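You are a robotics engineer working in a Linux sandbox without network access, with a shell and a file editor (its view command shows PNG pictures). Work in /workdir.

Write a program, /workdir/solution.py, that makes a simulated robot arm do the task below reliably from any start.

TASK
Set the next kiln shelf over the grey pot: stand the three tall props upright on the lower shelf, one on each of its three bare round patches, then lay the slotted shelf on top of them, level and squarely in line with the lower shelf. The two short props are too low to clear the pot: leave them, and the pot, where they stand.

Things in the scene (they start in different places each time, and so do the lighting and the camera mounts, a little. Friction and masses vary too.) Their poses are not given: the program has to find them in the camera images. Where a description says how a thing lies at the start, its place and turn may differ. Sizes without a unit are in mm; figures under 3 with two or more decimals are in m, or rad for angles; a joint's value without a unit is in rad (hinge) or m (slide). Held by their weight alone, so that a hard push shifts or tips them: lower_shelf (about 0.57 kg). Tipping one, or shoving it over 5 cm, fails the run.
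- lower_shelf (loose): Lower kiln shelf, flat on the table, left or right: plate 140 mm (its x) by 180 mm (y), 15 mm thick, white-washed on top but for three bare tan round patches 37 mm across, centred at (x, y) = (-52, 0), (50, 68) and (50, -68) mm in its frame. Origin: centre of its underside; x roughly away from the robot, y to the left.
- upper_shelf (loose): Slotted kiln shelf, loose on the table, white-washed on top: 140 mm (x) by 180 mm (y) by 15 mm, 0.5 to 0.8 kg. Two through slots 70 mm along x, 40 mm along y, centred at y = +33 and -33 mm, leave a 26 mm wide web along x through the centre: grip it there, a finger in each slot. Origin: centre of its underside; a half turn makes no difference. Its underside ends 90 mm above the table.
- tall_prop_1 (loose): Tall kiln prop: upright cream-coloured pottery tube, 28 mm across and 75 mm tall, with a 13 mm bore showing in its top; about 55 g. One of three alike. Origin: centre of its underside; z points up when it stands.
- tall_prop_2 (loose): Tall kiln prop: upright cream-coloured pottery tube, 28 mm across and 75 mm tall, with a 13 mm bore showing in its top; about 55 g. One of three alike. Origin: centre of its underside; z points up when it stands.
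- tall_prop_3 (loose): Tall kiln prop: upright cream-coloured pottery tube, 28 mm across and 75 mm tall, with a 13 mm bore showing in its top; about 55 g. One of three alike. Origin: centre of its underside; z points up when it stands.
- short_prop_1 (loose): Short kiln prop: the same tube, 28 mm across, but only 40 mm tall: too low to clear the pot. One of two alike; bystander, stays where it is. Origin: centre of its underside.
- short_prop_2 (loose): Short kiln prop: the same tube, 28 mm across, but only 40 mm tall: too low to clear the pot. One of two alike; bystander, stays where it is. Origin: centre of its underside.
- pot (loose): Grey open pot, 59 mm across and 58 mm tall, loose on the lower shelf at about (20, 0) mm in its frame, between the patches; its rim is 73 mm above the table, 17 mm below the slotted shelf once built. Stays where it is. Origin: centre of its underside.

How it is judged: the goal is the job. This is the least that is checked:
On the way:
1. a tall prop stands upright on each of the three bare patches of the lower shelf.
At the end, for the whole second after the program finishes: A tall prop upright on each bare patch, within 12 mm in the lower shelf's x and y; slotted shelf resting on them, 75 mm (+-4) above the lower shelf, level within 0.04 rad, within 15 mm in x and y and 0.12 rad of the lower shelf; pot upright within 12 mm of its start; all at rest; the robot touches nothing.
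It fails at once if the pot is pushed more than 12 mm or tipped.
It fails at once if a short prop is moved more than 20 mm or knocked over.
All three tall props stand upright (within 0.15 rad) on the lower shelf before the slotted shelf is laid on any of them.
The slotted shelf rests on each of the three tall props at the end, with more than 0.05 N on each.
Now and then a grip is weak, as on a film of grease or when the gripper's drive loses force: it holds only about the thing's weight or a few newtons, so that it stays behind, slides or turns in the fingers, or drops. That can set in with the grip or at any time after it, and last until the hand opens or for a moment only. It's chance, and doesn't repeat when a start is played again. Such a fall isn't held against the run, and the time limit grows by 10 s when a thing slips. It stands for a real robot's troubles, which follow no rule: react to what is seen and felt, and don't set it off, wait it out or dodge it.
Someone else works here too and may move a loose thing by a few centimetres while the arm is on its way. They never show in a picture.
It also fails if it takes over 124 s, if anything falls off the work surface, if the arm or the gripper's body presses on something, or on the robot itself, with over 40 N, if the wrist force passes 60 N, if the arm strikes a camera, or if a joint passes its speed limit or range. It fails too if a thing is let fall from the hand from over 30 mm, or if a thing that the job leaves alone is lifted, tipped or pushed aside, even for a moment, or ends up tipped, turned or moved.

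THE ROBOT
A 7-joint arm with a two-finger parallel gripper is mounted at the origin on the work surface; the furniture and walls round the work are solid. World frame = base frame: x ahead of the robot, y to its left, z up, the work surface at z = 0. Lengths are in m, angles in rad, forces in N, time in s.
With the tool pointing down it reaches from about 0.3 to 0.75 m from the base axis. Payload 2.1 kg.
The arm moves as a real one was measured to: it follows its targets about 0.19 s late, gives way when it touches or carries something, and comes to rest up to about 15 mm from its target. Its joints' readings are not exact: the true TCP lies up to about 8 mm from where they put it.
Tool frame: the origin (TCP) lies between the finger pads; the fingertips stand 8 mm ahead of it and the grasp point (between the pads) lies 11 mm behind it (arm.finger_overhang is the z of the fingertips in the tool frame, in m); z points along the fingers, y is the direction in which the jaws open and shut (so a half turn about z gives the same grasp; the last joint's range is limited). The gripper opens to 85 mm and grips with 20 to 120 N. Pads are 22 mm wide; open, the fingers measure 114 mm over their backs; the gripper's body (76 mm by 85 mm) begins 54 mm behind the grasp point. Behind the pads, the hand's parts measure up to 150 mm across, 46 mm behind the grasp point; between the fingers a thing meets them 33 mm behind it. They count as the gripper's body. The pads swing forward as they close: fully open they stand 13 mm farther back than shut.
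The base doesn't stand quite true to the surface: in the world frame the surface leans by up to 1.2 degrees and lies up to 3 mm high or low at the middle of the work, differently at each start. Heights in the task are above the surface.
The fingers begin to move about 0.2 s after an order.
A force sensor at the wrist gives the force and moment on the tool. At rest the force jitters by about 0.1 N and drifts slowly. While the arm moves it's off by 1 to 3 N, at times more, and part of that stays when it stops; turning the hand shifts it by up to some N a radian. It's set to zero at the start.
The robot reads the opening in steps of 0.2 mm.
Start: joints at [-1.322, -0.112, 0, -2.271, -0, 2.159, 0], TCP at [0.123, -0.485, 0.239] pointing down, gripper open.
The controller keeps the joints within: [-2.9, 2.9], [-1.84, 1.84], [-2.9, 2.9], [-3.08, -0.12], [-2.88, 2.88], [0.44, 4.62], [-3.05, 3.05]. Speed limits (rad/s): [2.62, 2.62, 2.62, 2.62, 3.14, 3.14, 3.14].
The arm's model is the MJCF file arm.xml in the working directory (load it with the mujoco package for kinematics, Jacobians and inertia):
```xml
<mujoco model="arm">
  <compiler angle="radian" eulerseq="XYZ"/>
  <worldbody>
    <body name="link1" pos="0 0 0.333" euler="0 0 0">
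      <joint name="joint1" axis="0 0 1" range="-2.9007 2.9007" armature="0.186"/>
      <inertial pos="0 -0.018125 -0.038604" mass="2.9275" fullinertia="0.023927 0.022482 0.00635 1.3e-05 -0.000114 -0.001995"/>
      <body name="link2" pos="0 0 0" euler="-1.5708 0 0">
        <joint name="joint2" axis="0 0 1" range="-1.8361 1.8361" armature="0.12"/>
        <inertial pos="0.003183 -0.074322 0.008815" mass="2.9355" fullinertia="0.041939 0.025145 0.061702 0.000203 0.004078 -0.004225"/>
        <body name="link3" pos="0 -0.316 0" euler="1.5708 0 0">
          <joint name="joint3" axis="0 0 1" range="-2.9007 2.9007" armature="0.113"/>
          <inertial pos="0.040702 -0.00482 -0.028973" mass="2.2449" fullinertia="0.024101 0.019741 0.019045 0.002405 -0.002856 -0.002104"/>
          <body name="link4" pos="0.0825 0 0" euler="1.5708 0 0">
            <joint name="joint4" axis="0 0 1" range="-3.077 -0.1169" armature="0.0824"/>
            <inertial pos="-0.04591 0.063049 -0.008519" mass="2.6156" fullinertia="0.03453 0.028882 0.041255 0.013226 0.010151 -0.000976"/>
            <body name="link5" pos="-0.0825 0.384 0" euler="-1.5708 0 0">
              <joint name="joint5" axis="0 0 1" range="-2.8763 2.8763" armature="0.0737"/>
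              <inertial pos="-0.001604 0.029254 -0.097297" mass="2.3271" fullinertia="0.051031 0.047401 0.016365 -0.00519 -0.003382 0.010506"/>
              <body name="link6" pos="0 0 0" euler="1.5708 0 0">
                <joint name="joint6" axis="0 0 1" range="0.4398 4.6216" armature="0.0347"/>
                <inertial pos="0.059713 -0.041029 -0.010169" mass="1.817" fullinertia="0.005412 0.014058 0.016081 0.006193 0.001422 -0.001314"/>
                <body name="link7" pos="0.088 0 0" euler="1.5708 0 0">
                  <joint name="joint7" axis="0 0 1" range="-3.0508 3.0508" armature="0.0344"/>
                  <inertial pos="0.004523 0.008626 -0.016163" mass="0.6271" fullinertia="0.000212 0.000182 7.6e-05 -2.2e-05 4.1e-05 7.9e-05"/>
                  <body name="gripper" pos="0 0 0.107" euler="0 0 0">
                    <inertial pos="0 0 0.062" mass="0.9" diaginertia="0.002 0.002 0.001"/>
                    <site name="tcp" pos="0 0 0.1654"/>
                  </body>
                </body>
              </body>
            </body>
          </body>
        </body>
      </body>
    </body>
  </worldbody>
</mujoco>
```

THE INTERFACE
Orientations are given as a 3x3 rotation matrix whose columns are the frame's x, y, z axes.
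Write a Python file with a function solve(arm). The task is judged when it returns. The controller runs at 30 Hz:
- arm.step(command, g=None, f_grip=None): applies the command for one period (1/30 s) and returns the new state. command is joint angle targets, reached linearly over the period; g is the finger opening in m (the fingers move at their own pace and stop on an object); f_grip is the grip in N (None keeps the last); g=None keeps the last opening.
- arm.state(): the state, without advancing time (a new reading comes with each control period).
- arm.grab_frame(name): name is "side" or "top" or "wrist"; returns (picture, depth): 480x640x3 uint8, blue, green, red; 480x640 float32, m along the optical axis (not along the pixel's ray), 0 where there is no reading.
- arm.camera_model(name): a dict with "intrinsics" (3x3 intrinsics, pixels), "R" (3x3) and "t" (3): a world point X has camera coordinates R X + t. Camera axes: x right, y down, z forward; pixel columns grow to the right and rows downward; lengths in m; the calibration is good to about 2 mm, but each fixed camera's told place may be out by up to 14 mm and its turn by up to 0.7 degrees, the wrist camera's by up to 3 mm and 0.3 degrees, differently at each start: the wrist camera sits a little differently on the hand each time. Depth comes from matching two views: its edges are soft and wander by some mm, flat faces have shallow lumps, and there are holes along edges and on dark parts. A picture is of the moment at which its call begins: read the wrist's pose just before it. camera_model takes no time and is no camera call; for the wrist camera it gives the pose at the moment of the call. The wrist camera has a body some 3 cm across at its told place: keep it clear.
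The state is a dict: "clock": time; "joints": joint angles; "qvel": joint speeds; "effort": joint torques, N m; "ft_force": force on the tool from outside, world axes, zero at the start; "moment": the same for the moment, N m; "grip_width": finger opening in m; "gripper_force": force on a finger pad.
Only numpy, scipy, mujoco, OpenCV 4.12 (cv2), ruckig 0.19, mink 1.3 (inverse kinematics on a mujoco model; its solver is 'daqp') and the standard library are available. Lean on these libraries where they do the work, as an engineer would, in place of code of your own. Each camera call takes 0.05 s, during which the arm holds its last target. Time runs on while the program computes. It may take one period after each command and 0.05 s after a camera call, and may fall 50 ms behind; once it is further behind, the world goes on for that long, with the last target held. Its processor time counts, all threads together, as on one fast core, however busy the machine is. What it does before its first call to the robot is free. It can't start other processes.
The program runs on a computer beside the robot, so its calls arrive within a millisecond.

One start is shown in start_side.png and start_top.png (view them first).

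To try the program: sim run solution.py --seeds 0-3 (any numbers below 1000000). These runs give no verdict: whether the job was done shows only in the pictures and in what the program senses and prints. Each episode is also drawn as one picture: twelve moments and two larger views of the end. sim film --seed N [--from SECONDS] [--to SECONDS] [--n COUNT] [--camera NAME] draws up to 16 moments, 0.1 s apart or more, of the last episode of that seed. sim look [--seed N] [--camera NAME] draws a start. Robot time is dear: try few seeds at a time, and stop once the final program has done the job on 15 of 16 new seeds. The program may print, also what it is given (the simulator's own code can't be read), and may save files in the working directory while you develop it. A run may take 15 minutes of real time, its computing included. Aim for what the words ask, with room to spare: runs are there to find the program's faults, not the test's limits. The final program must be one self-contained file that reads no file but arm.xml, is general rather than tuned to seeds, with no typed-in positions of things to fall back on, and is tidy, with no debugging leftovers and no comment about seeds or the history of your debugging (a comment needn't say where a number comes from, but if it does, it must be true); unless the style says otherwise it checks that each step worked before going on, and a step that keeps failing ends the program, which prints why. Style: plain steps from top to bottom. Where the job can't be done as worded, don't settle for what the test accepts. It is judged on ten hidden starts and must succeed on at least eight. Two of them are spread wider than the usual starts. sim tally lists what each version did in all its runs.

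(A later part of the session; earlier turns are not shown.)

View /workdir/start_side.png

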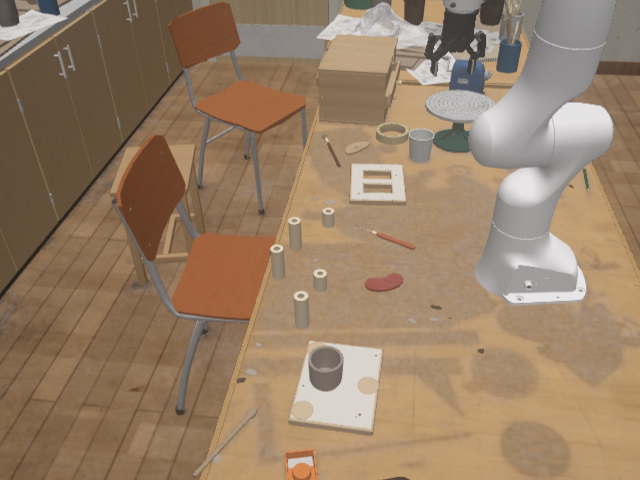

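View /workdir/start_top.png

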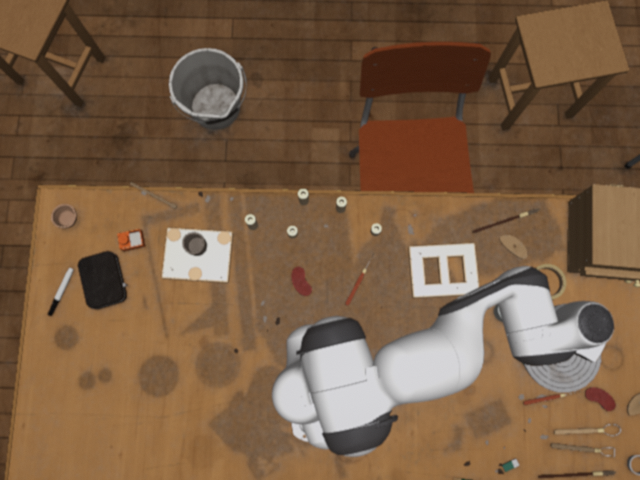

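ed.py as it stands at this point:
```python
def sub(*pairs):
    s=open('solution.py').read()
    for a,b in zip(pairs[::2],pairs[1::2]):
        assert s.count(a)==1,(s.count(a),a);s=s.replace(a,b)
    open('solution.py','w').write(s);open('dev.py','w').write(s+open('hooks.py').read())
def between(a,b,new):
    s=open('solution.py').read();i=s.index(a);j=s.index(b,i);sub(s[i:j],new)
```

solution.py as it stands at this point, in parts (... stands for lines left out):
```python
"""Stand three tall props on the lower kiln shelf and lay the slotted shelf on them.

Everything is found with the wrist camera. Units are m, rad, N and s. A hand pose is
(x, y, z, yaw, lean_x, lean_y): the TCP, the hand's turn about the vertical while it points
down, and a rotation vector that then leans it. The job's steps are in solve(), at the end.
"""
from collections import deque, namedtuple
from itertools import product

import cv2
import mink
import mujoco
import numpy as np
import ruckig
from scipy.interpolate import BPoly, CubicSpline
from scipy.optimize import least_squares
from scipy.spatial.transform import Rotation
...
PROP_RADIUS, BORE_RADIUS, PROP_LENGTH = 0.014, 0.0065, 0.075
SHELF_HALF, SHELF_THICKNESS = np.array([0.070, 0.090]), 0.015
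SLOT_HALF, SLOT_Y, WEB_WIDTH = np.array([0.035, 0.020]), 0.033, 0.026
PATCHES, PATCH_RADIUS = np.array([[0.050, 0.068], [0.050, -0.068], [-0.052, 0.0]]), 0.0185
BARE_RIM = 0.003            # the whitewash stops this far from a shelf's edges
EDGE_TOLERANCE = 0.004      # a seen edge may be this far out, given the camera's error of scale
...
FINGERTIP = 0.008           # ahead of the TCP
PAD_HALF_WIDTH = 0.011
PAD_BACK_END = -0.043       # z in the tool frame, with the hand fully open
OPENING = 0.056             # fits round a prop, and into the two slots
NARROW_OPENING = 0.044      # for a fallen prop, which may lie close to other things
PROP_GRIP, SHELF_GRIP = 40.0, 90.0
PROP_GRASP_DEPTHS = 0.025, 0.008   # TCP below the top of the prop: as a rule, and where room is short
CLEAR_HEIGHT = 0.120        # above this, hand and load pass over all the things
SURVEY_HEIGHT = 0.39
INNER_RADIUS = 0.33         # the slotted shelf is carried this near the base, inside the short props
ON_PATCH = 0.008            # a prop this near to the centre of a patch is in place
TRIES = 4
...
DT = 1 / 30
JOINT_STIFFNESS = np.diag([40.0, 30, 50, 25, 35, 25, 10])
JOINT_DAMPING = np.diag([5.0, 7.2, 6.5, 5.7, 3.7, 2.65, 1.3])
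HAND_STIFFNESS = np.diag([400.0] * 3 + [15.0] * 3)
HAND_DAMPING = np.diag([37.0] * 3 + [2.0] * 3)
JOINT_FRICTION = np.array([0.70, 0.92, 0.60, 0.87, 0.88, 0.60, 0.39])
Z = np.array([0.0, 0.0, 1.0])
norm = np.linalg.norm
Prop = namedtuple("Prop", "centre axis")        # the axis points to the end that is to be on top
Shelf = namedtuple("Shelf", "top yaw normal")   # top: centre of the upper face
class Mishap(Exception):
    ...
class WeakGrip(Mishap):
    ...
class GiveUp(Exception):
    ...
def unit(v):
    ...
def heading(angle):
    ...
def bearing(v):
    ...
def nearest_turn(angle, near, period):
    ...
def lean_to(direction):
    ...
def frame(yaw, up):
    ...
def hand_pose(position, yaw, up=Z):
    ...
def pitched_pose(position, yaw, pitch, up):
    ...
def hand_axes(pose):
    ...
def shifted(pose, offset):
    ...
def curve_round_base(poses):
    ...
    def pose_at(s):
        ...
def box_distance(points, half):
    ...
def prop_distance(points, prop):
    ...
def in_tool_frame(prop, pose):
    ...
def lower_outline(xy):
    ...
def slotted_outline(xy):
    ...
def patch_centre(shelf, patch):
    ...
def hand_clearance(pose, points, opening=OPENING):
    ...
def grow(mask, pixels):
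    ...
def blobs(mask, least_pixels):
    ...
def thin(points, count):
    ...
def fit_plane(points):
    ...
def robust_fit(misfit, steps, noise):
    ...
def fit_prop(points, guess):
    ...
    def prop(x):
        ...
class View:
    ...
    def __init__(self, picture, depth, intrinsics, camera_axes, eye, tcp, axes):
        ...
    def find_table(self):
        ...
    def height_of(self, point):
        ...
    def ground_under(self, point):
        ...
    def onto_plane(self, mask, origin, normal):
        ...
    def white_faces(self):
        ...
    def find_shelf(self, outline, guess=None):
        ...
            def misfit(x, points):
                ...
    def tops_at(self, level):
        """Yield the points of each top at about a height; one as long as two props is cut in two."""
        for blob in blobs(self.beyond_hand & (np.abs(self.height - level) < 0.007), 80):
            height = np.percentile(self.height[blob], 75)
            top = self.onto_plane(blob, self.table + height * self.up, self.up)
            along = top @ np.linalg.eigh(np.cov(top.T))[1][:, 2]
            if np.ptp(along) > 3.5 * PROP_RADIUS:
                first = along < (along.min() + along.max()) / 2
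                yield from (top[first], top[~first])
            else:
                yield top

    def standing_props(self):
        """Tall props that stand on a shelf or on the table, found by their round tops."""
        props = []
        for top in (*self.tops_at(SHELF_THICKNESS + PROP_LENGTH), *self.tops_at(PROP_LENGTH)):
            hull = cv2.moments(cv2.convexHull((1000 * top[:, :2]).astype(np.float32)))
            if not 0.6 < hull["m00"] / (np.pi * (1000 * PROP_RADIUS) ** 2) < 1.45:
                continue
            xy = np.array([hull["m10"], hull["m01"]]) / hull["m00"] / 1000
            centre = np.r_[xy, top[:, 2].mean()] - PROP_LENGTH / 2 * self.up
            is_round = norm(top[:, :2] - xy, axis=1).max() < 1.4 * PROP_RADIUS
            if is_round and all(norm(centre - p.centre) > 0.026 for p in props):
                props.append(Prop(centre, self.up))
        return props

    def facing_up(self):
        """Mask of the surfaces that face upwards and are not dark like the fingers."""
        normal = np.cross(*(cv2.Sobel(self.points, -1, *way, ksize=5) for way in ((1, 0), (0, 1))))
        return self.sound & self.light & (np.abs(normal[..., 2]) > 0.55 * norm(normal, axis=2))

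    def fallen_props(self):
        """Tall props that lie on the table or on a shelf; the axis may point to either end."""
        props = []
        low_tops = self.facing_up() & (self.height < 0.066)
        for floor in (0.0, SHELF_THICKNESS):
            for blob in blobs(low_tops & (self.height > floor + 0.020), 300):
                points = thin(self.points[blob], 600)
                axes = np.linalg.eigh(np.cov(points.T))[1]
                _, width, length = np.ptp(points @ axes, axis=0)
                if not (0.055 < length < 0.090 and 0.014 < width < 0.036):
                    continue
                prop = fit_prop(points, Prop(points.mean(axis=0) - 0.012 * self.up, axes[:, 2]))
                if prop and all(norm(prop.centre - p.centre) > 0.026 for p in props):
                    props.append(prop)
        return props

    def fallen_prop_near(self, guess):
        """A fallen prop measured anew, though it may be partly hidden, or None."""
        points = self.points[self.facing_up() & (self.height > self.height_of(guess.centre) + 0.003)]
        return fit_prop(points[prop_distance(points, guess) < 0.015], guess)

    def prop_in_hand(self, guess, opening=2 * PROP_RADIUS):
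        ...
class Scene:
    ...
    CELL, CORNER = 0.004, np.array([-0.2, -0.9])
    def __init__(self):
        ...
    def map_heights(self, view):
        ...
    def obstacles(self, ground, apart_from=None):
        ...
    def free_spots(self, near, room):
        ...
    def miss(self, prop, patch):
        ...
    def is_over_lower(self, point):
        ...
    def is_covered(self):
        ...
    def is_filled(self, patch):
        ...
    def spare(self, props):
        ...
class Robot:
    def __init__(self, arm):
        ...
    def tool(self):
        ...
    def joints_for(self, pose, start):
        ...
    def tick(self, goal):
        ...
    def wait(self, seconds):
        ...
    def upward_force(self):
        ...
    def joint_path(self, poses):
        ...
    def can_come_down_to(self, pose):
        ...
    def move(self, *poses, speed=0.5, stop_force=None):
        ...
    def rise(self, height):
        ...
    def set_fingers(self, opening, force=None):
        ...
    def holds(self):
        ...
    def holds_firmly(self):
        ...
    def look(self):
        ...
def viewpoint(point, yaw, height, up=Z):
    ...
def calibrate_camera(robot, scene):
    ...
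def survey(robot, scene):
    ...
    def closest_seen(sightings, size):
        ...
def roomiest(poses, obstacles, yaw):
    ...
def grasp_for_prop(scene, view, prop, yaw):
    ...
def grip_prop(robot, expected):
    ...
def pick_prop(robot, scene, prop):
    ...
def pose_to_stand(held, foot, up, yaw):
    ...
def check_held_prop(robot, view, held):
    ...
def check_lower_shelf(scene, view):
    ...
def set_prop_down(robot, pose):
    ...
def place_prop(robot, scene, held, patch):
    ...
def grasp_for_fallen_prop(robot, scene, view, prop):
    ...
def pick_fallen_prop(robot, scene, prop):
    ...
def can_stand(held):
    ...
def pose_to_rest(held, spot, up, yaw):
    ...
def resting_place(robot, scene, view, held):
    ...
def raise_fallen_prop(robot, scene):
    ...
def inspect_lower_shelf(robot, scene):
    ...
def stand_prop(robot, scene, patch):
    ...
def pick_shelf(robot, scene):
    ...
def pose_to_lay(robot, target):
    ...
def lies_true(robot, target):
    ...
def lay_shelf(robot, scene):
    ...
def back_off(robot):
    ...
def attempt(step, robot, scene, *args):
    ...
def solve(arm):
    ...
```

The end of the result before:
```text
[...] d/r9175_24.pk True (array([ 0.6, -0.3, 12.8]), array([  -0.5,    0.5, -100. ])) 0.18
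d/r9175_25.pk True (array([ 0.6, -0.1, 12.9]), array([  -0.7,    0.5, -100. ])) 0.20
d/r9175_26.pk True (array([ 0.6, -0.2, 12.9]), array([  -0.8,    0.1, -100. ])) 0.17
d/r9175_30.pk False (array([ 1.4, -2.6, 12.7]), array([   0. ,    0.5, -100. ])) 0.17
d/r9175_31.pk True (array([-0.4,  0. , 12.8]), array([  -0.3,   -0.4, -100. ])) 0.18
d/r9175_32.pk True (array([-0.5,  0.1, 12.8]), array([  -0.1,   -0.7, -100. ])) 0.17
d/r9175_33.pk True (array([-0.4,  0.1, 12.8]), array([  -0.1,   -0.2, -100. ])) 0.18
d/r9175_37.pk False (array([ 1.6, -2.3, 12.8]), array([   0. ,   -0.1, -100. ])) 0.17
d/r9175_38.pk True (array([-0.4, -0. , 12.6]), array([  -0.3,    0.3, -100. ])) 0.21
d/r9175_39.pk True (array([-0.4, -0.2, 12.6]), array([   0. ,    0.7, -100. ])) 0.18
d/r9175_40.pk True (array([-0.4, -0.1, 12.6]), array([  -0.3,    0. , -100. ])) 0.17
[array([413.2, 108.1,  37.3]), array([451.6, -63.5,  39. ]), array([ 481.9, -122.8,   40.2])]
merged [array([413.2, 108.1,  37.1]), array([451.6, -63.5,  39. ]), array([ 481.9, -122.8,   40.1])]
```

```bash
cd /workdir; python3 - <<'E'
from ed import *
sub('''        for blob in blobs(self.beyond_hand & (np.abs(self.height - level) < 0.007), 80):
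''','''        for blob in blobs(self.beyond_hand & (np.abs(self.height - level) < 0.007), 80):
            if self.facing_up[blob].mean() < 0.15:
                continue
''',"    def facing_up(self):","    @cached_property\n    def facing_up(self):","low_tops = self.facing_up() &","low_tops = self.facing_up &","self.points[self.facing_up() &","self.points[self.facing_up &",
"from itertools import","from functools import cached_property\nfrom itertools import")
import pickle,glob,re,bak1
M=[]
exec(open('solution.py').read().replace("            if self.facing_up[blob]","            self.fu=self.facing_up[blob].mean()\n            if self.facing_up[blob]").replace("                yield top\n","                M.append(self.fu);yield top\n"))
np.set_printoptions(precision=2,suppress=True,linewidth=150)
for f in sorted(glob.glob('d/r*.pk')):
    t,a=pickle.load(open(f,'rb'));v=View(*a);n,o=len(v.standing_props()),len(bak1.View(*a).standing_props());v.fallen_props()
    if n!=o:print(f,'props',o,n)
print(len(M),np.sort(M)[:12])
v=View(*pickle.load(open('d/r2803_3.pk','rb'))[1]);print([p.centre*1e3 for p in v.standing_props()])
b0=blobs
def blobs(m,n):
    r=b0(cv2.morphologyEx(m.astype('u1'),cv2.MORPH_CLOSE,np.ones((15,15))),n);print(len(r));return r
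print('merged',[p.centre*1e3 for p in v.standing_props()])
E
```

```text
173 [0.19 0.2  0.2  0.21 0.22 0.23 0.23 0.24 0.24 0.24 0.25 0.25]
[array([472.59, -83.05,  37.16]), array([ 483.52, -115.44,   37.37])]
0
2
merged [array([ 483.16, -114.68,   37.37]), array([472.91, -83.81,  37.11])]
```

```bash
cd /workdir; python3 - <<'E'
import pickle,glob
M=[]
exec(open('solution.py').read().replace("            if self.facing_up[blob].mean() < 0.15","            self.fu=self.facing_up[blob].mean()\n            if 0").replace("props.append(Prop(centre, self.up))","props.append(Prop(centre, self.up));M.append((round(self.fu,2).item(),round(centre[1],2).item(),round(norm(centre-self.eye),2).item()))"))
for f in glob.glob('d/r*.pk'):View(*pickle.load(open(f,'rb'))[1]).standing_props()
print(sorted(M)[:14])
E
md5sum solution.py; sim run solution.py --seeds 2007
```

```text
[(0.0, -0.33, 0.57), (0.0, -0.28, 0.54), (0.0, -0.23, 0.21), (0.0, 0.08, 0.51), (0.01, -0.69, 0.69), (0.01, -0.07, 0.53), (0.01, -0.06, 0.55), (0.01, 0.06, 0.58), (0.02, -0.13, 0.53), (0.02, -0.08, 0.53), (0.02, -0.07, 0.53), (0.02, 0.0, 0.56), (0.02, 0.1, 0.6), (0.02, 0.12, 0.62)]
90e151b81fc204a4853db1f58c42e0d5  solution.py
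seed 2007: ran (64.48 s, 0.05 s of it while the program computed)
  peaks (forces smoothed over 0.04 s; joint_speed as a share of its limit): {'wrist_N': 8.7, 'joint_speed': 0.53}; upsets: ['tall_prop_1 was moved 34 mm at 4.3 s']
  printed:
    A prop stands on patch 2, 2.5 mm from its centre.
    A prop stands on patch 3, 2.8 mm from its centre.
    A prop stands on patch 1, 3.4 mm from its centre.
    The slotted shelf lies 2.4 mm aside and -0.4 mm high, turned 0.002 rad and tilted 0.001 rad.
    Done: the slotted shelf lies level on the three tall props.
seed 2007 drawn, picture: /workdir/pics/film_53_2007.png
1 run
```

```bash
cd /workdir; python3 - <<'E'
import pickle,glob,itertools
M=[]
exec(open('solution.py').read().replace("(*self.tops_at(SHELF_THICKNESS + PROP_LENGTH), *self.tops_at(PROP_LENGTH))","itertools.chain(self.tops_at(.09),self.tops_at(.075))").replace("            if self.facing_up[blob].mean() < 0.15","            self.fu=self.facing_up[blob].mean()\n            if 0").replace("props.append(Prop(centre, self.up))","props.append(Prop(centre, self.up));M.append((round(self.fu,2).item(),round(centre[1],2).item(),round(norm(centre-self.eye),2).item()))"))
for f in glob.glob('d/r*.pk'):View(*pickle.load(open(f,'rb'))[1]).standing_props()
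print(sorted(M)[:14])
E
```

```text
[(0.01, -0.69, 0.69), (0.03, -0.69, 0.69), (0.48, 0.03, 0.24), (0.48, 0.12, 0.62), (0.49, 0.11, 0.62), (0.5, 0.12, 0.52), (0.51, -0.07, 0.5), (0.52, -0.13, 0.53), (0.52, -0.06, 0.51), (0.52, 0.01, 0.49), (0.53, -0.32, 0.27), (0.53, -0.07, 0.5), (0.53, 0.06, 0.5), (0.53, 0.08, 0.51)]
```

```bash
cd /workdir; md5sum solution.py; ls pics | grep -E '_30[01][0-9]\.png' || sim run solution.py --seeds 3000-3007 | tee f2.txt | grep -v drawn
```

```text
90e151b81fc204a4853db1f58c42e0d5  solution.py
seed 3000: ran (80.32 s, 0.05 s of it while the program computed)
  peaks (forces smoothed over 0.04 s; joint_speed as a share of its limit): {'wrist_N': 7.46, 'joint_speed': 0.56}; upsets: ['tall_prop_1 was moved 17 mm at 4.4 s']
  printed:
    A prop stands on patch 2, 1.5 mm from its centre.
    A prop stands on patch 3, 2.3 mm from its centre.
    A prop stands on patch 1, 2.4 mm from its centre.
    58.1 s, lay_shelf: the slotted shelf slipped from the hand
    The slotted shelf lies 3.0 mm aside and 0.1 mm high, turned 0.002 rad and tilted 0.002 rad.
    Done: the slotted shelf lies level on the three tall props.
seed 3001: ran (65.45 s)
  peaks (forces smoothed over 0.04 s; joint_speed as a share of its limit): {'wrist_N': 7.51, 'joint_speed': 0.51}
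  printed:
    A prop stands on patch 2, 2.3 mm from its centre.
    A prop stands on patch 3, 2.5 mm from its centre.
    A prop stands on patch 1, 3.3 mm from its centre.
    The slotted shelf lies 2.5 mm aside and -0.2 mm high, turned 0.000 rad and tilted 0.002 rad.
    Done: the slotted shelf lies level on the three tall props.
seed 3002: ran (72.57 s)
  peaks (forces smoothed over 0.04 s; joint_speed as a share of its limit): {'wrist_N': 8.82, 'joint_speed': 0.53}
  printed:
    A prop stands on patch 2, 2.0 mm from its centre.
    25.4 s, stand_prop: the prop is not held fast, with a grip of 13 N
    A prop stands on patch 3, 2.5 mm from its centre.
    A prop stands on patch 1, 2.9 mm from its centre.
    The slotted shelf lies 3.1 mm aside and -0.2 mm high, turned 0.001 rad and tilted 0.002 rad.
    Done: the slotted shelf lies level on the three tall props.
seed 3003: ran (65.22 s)
  peaks (forces smoothed over 0.04 s; joint_speed as a share of its limit): {'wrist_N': 8.4, 'joint_speed': 0.55}
  printed:
    A prop stands on patch 1, 2.5 mm from its centre.
    A prop stands on patch 3, 2.4 mm from its centre.
    A prop stands on patch 2, 2.0 mm from its centre.
    The slotted shelf lies 3.3 mm aside and -0.3 mm high, turned 0.000 rad and tilted 0.001 rad.
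    Done: the slotted shelf lies level on the three tall props.
seed 3004: ran (72.02 s)
  peaks (forces smoothed over 0.04 s; joint_speed as a share of its limit): {'wrist_N': 9.59, 'joint_speed': 0.52}
  printed:
    A prop stands on patch 1, 3.2 mm from its centre.
    A prop stands on patch 3, 1.6 mm from its centre.
    39.9 s, stand_prop: the prop is not held fast, with a grip of 6 N
    A prop stands on patch 2, 1.2 mm from its centre.
    The slotted shelf lies 2.4 mm aside and 0.1 mm high, turned 0.004 rad and tilted 0.001 rad.
    Done: the slotted shelf lies level on the three tall props.
seed 3005: ran (63.37 s)
  peaks (forces smoothed over 0.04 s; joint_speed as a share of its limit): {'wrist_N': 8.84, 'joint_speed': 0.55}; upsets: ['tall_prop_1 was moved 35 mm at 4.5 s']
  printed:
    A prop stands on patch 2, 2.0 mm from its centre.
    A prop stands on patch 3, 1.8 mm from its centre.
    A prop stands on patch 1, 3.7 mm from its centre.
    The slotted shelf lies 2.1 mm aside and 0.1 mm high, turned 0.001 rad and tilted 0.001 rad.
    Done: the slotted shelf lies level on the three tall props.
seed 3006: ran (71.77 s)
  peaks (forces smoothed over 0.04 s; joint_speed as a share of its limit): {'wrist_N': 7.17, 'joint_speed': 0.51}; upsets: ['tall_prop_1 was moved 27 mm at 26.1 s']
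  printed:
    10.5 s, stand_prop: the prop is not held fast, with a grip of 13 N
    A prop stands on patch 2, 2.1 mm from its centre.
    A prop stands on patch 3, 2.5 mm from its centre.
    A prop stands on patch 1, 2.7 mm from its centre.
    The slotted shelf lies 2.7 mm aside and -0.1 mm high, turned 0.003 rad and tilted 0.001 rad.
    Done: the slotted shelf lies level on the three tall props.
seed 3007: ran (71.27 s)
  peaks (forces smoothed over 0.04 s; joint_speed as a share of its limit): {'wrist_N': 9.09, 'joint_speed': 0.53}; upsets: ['tall_prop_1 was moved 22 mm at 4.5 s']
  printed:
    A prop stands on patch 2, 2.4 mm from its centre.
    25.0 s, stand_prop: the prop is not held fast, with a grip of 17 N
    A prop stands on patch 3, 1.8 mm from its centre.
    A prop stands on patch 1, 3.0 mm from its centre.
    The slotted shelf lies 2.3 mm aside and 0.1 mm high, turned 0.002 rad and tilted 0.001 rad.
    Done: the slotted shelf lies level on the three tall props.
8 run
```

```bash
cd /workdir; sim run solution.py --seeds 3008-3015 | tee f3.txt | grep -v drawn; sim film --seed 3000 --from 53.5 --to 59 --n 12 --camera side >/dev/null; cp $(ls -t pics/part* | head -1) pics/a.png; python3 - <<'E'
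import cv2,glob,numpy as np
I=[cv2.resize(cv2.imread(glob.glob(f'pics/film_*_{s}.png')[0])[675:],None,fx=.8,fy=.8) for s in range(3000,3016)]
I=[np.hstack([i[60:300,110:390],i[110:350,600:900]]) for i in I]
cv2.imwrite('pics/b.png',np.vstack([np.hstack(I[k:k+4]) for k in range(0,16,4)]))
E
```

View /workdir/pics/a.png

View /workdir/pics/b.png

```text
seed 3008: ran (63.75 s)
  peaks (forces smoothed over 0.04 s; joint_speed as a share of its limit): {'wrist_N': 9.21, 'joint_speed': 0.51}; upsets: ['tall_prop_1 was moved 26 mm at 6.7 s']
  printed:
    A prop stands on patch 1, 3.0 mm from its centre.
    A prop stands on patch 3, 1.6 mm from its centre.
    A prop stands on patch 2, 1.6 mm from its centre.
    The slotted shelf lies 1.6 mm aside and 0.1 mm high, turned 0.002 rad and tilted 0.001 rad.
    Done: the slotted shelf lies level on the three tall props.
seed 3009: ran (65.28 s)
  peaks (forces smoothed over 0.04 s; joint_speed as a share of its limit): {'wrist_N': 8.77, 'joint_speed': 0.56}; upsets: ['tall_prop_1 was moved 21 mm at 4.4 s']
  printed:
    A prop stands on patch 1, 1.9 mm from its centre.
    A prop stands on patch 3, 1.4 mm from its centre.
    A prop stands on patch 2, 2.9 mm from its centre.
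    The slotted shelf lies 3.0 mm aside and -0.2 mm high, turned 0.003 rad and tilted 0.001 rad.
    Done: the slotted shelf lies level on the three tall props.
seed 3010: ran (72.05 s, 0.05 s of it while the program computed)
  peaks (forces smoothed over 0.04 s; joint_speed as a share of its limit): {'wrist_N': 8.76, 'joint_speed': 0.51}; upsets: ['tall_prop_1 was moved 18 mm at 4.4 s']
  printed:
    10.7 s, stand_prop: the prop is not held fast, with a grip of 10 N
    A prop stands on patch 2, 2.8 mm from its centre.
    A prop stands on patch 3, 2.1 mm from its centre.
    A prop stands on patch 1, 3.1 mm from its centre.
    The slotted shelf lies 2.8 mm aside and -0.1 mm high, turned 0.001 rad and tilted 0.001 rad.
    Done: the slotted shelf lies level on the three tall props.
seed 3011: ran (71.42 s)
  peaks (forces smoothed over 0.04 s; joint_speed as a share of its limit): {'wrist_N': 8.54, 'joint_speed': 0.51}; upsets: ['tall_prop_1 was moved 27 mm at 4.3 s']
  printed:
    10.5 s, stand_prop: the prop is not held fast, with a grip of 11 N
    A prop stands on patch 1, 3.0 mm from its centre.
    A prop stands on patch 3, 1.4 mm from its centre.
    A prop stands on patch 2, 3.2 mm from its centre.
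    The slotted shelf lies 2.4 mm aside and -0.3 mm high, turned 0.000 rad and tilted 0.001 rad.
    Done: the slotted shelf lies level on the three tall props.
seed 3012: ran (72.1 s)
  peaks (forces smoothed over 0.04 s; joint_speed as a share of its limit): {'wrist_N': 9.24, 'joint_speed': 0.52}
  printed:
    A prop stands on patch 2, 1.0 mm from its centre.
    A prop stands on patch 3, 2.0 mm from its centre.
    A prop stands on patch 1, 3.7 mm from its centre.
    53.8 s, lay_shelf: the slotted shelf is not held fast, with a grip of 0 N
    The slotted shelf lies 2.9 mm aside and 0.1 mm high, turned 0.002 rad and tilted 0.001 rad.
    Done: the slotted shelf lies level on the three tall props.
seed 3013: ran (63.17 s)
  peaks (forces smoothed over 0.04 s; joint_speed as a share of its limit): {'wrist_N': 7.95, 'joint_speed': 0.55}
  printed:
    A prop stands on patch 2, 1.6 mm from its centre.
    A prop stands on patch 3, 1.6 mm from its centre.
    A prop stands on patch 1, 2.3 mm from its centre.
    The slotted shelf lies 2.7 mm aside and 0.1 mm high, turned 0.003 rad and tilted 0.001 rad.
    Done: the slotted shelf lies level on the three tall props.
seed 3014: ran (64.02 s, 0.05 s of it while the program computed)
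  peaks (forces smoothed over 0.04 s; joint_speed as a share of its limit): {'wrist_N': 9.36, 'joint_speed': 0.51}; upsets: ['tall_prop_1 was moved 22 mm at 4.3 s']
  printed:
    A prop stands on patch 2, 2.0 mm from its centre.
    A prop stands on patch 3, 2.4 mm from its centre.
    A prop stands on patch 1, 3.6 mm from its centre.
    The slotted shelf lies 2.5 mm aside and 0.1 mm high, turned 0.000 rad and tilted 0.001 rad.
    Done: the slotted shelf lies level on the three tall props.
seed 3015: ran (63.9 s)
  peaks (forces smoothed over 0.04 s; joint_speed as a share of its limit): {'wrist_N': 9.11, 'joint_speed': 0.54}; upsets: ['tall_prop_1 was moved 17 mm at 4.2 s']
  printed:
    A prop stands on patch 2, 1.9 mm from its centre.
    A prop stands on patch 3, 2.3 mm from its centre.
    A prop stands on patch 1, 2.7 mm from its centre.
    The slotted shelf lies 2.6 mm aside and 0.1 mm high, turned 0.002 rad and tilted 0.001 rad.
    Done: the slotted shelf lies level on the three tall props.
8 run
```

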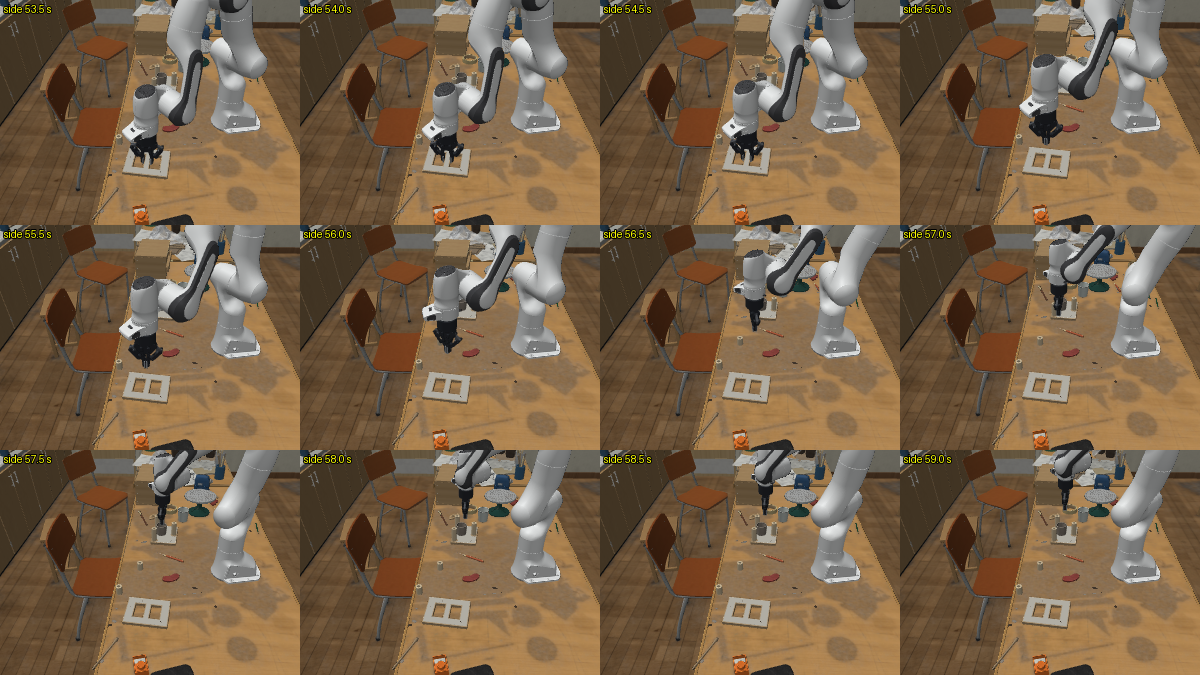

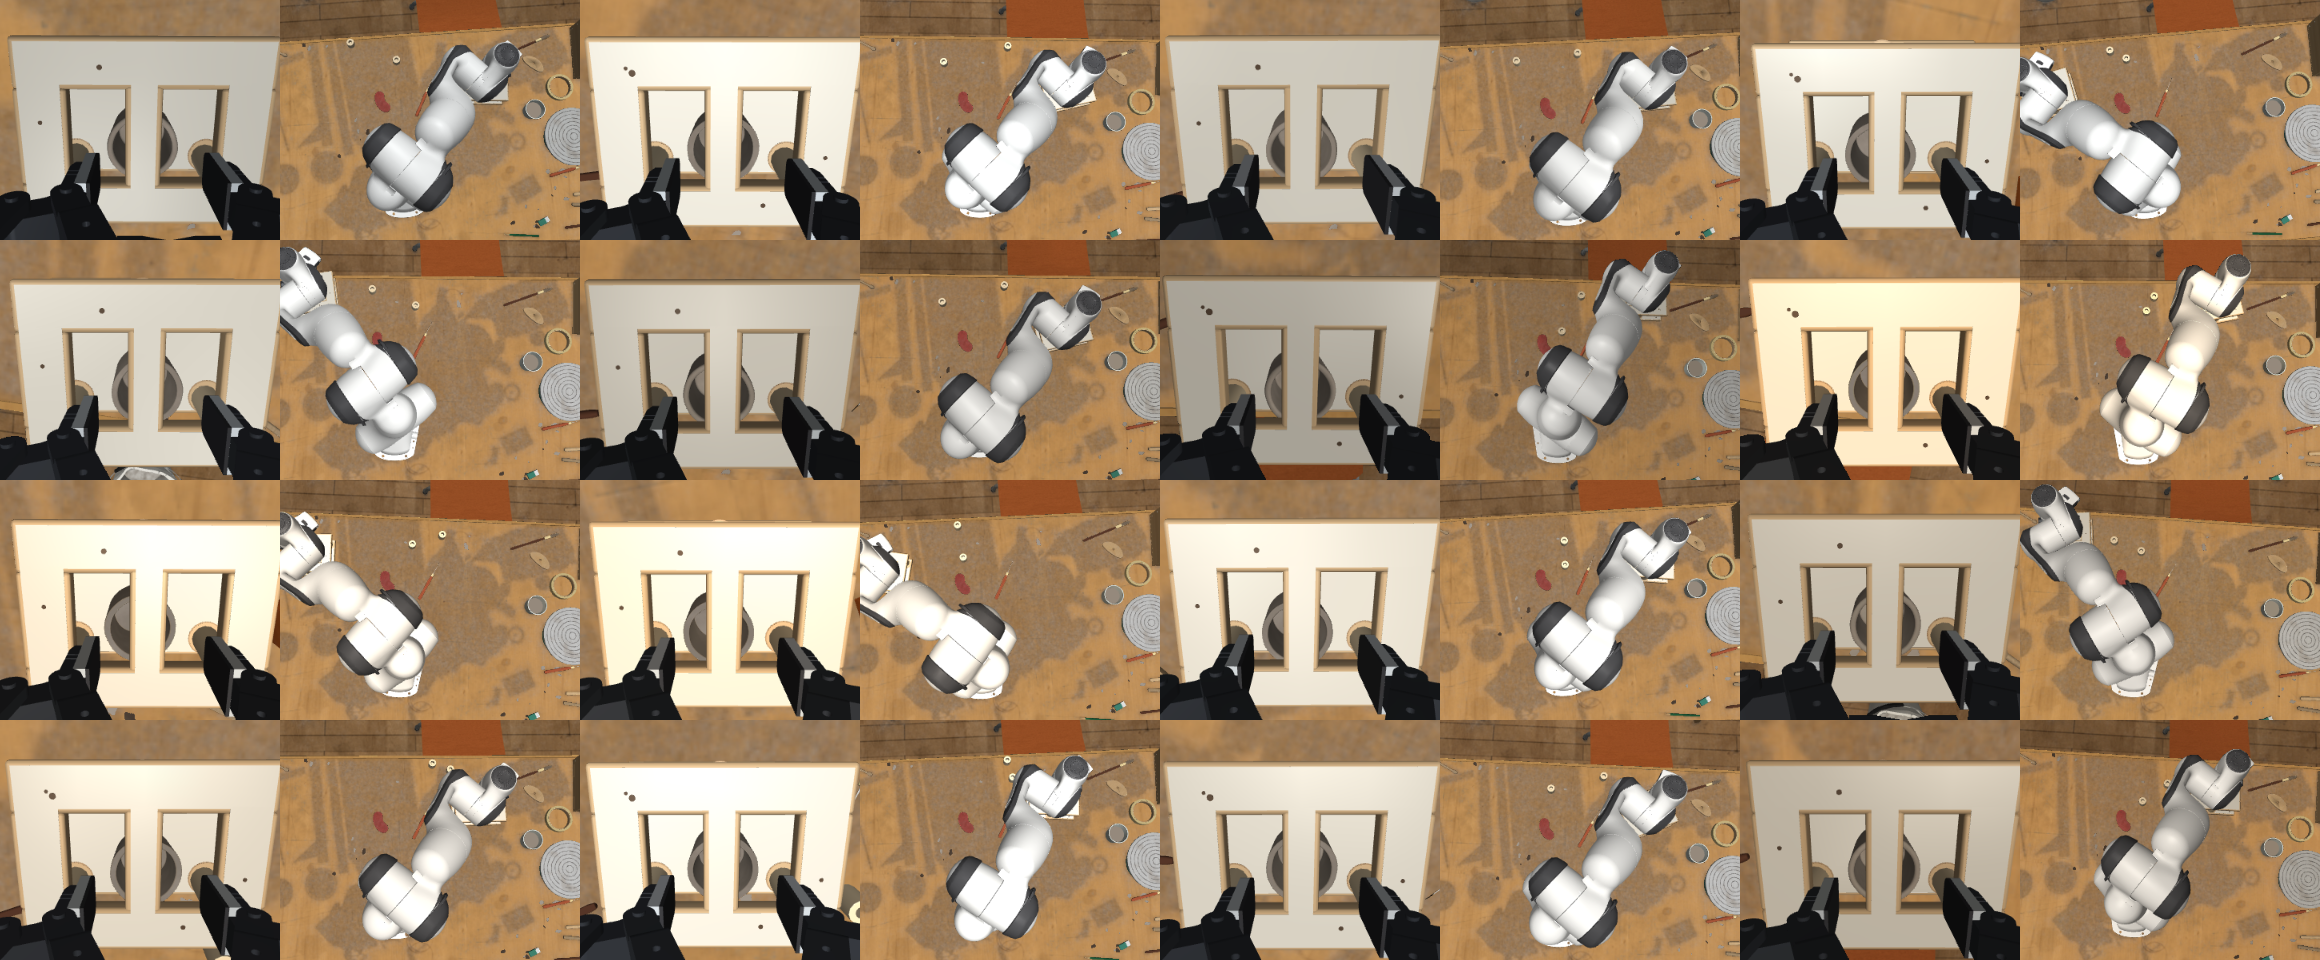

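```bash
cd /workdir; rm -rf d __pycache__ t.py t[0-9].py o o[0-9] bak1.py; mkdir -p dev; for f in *.py *.sh *.txt; do [ $f = solution.py ] || mv $f dev/; done; md5sum solution.py; grep -niE "seed|debug|pickle|open\(|todo" solution.py; grep -E "^(import|from)" solution.py; sim tally | tail -25; ls
```

```text
90e151b81fc204a4853db1f58c42e0d5  solution.py
from collections import deque, namedtuple
from functools import cached_property
from itertools import product
import cv2
import mink
import mujoco
import numpy as np
import ruckig
from scipy.interpolate import BPoly, CubicSpline
from scipy.optimize import least_squares
from scipy.spatial.transform import Rotation
versions 1-8: 19 runs
version 9, t5.py: 1 runs, on seeds 5; peak wrist force 4 N, highest fall 99 mm, largest shift of a thing to be left alone 0 mm
version 10, t5.py: 1 runs, on seeds 5; peak wrist force 9 N, highest fall 99 mm, largest shift of a thing to be left alone 0 mm
version 11, t6.py: 1 runs, on seeds 6; peak wrist force 9 N, highest fall 0 mm, largest shift of a thing to be left alone 0 mm
version 12, t7.py: 1 runs, on seeds 7; peak wrist force 7 N, highest fall 73 mm, largest shift of a thing to be left alone 0 mm
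version 13, t8.py: 1 runs, on seeds 8; peak wrist force 8 N, highest fall 53 mm, largest shift of a thing to be left alone 0 mm
version 14, solution.py: 16 runs, on seeds 100-115; peak wrist force 10 N, highest fall 0 mm, largest shift of a thing to be left alone 0 mm
version 15, dev.py: 1 runs, on seeds 115; peak wrist force 7 N, highest fall 0 mm, largest shift of a thing to be left alone 0 mm
version 16, t7.py: 1 runs, on seeds 7; peak wrist force 8 N, highest fall 73 mm, largest shift of a thing to be left alone 0 mm
version 17, t9.py: 1 runs, on seeds 9; peak wrist force 6 N, highest fall 87 mm, largest shift of a thing to be left alone 0 mm
version 18, solution.py: 8 runs, on seeds 2000-2007; peak wrist force 10 N, highest fall 0 mm, largest shift of a thing to be left alone 0 mm
version 19, t.py: 1 runs, on seeds 2007; peak wrist force 2 N, highest fall 0 mm, largest shift of a thing to be left alone 0 mm
version 20, solution.py as it stands: 17 runs, on seeds 2007,3000-3015; peak wrist force 10 N, highest fall 7 mm, largest shift of a thing to be left alone 0 mm
arm.xml
dev
pics
solution.py
start_side.png
start_top.png
```

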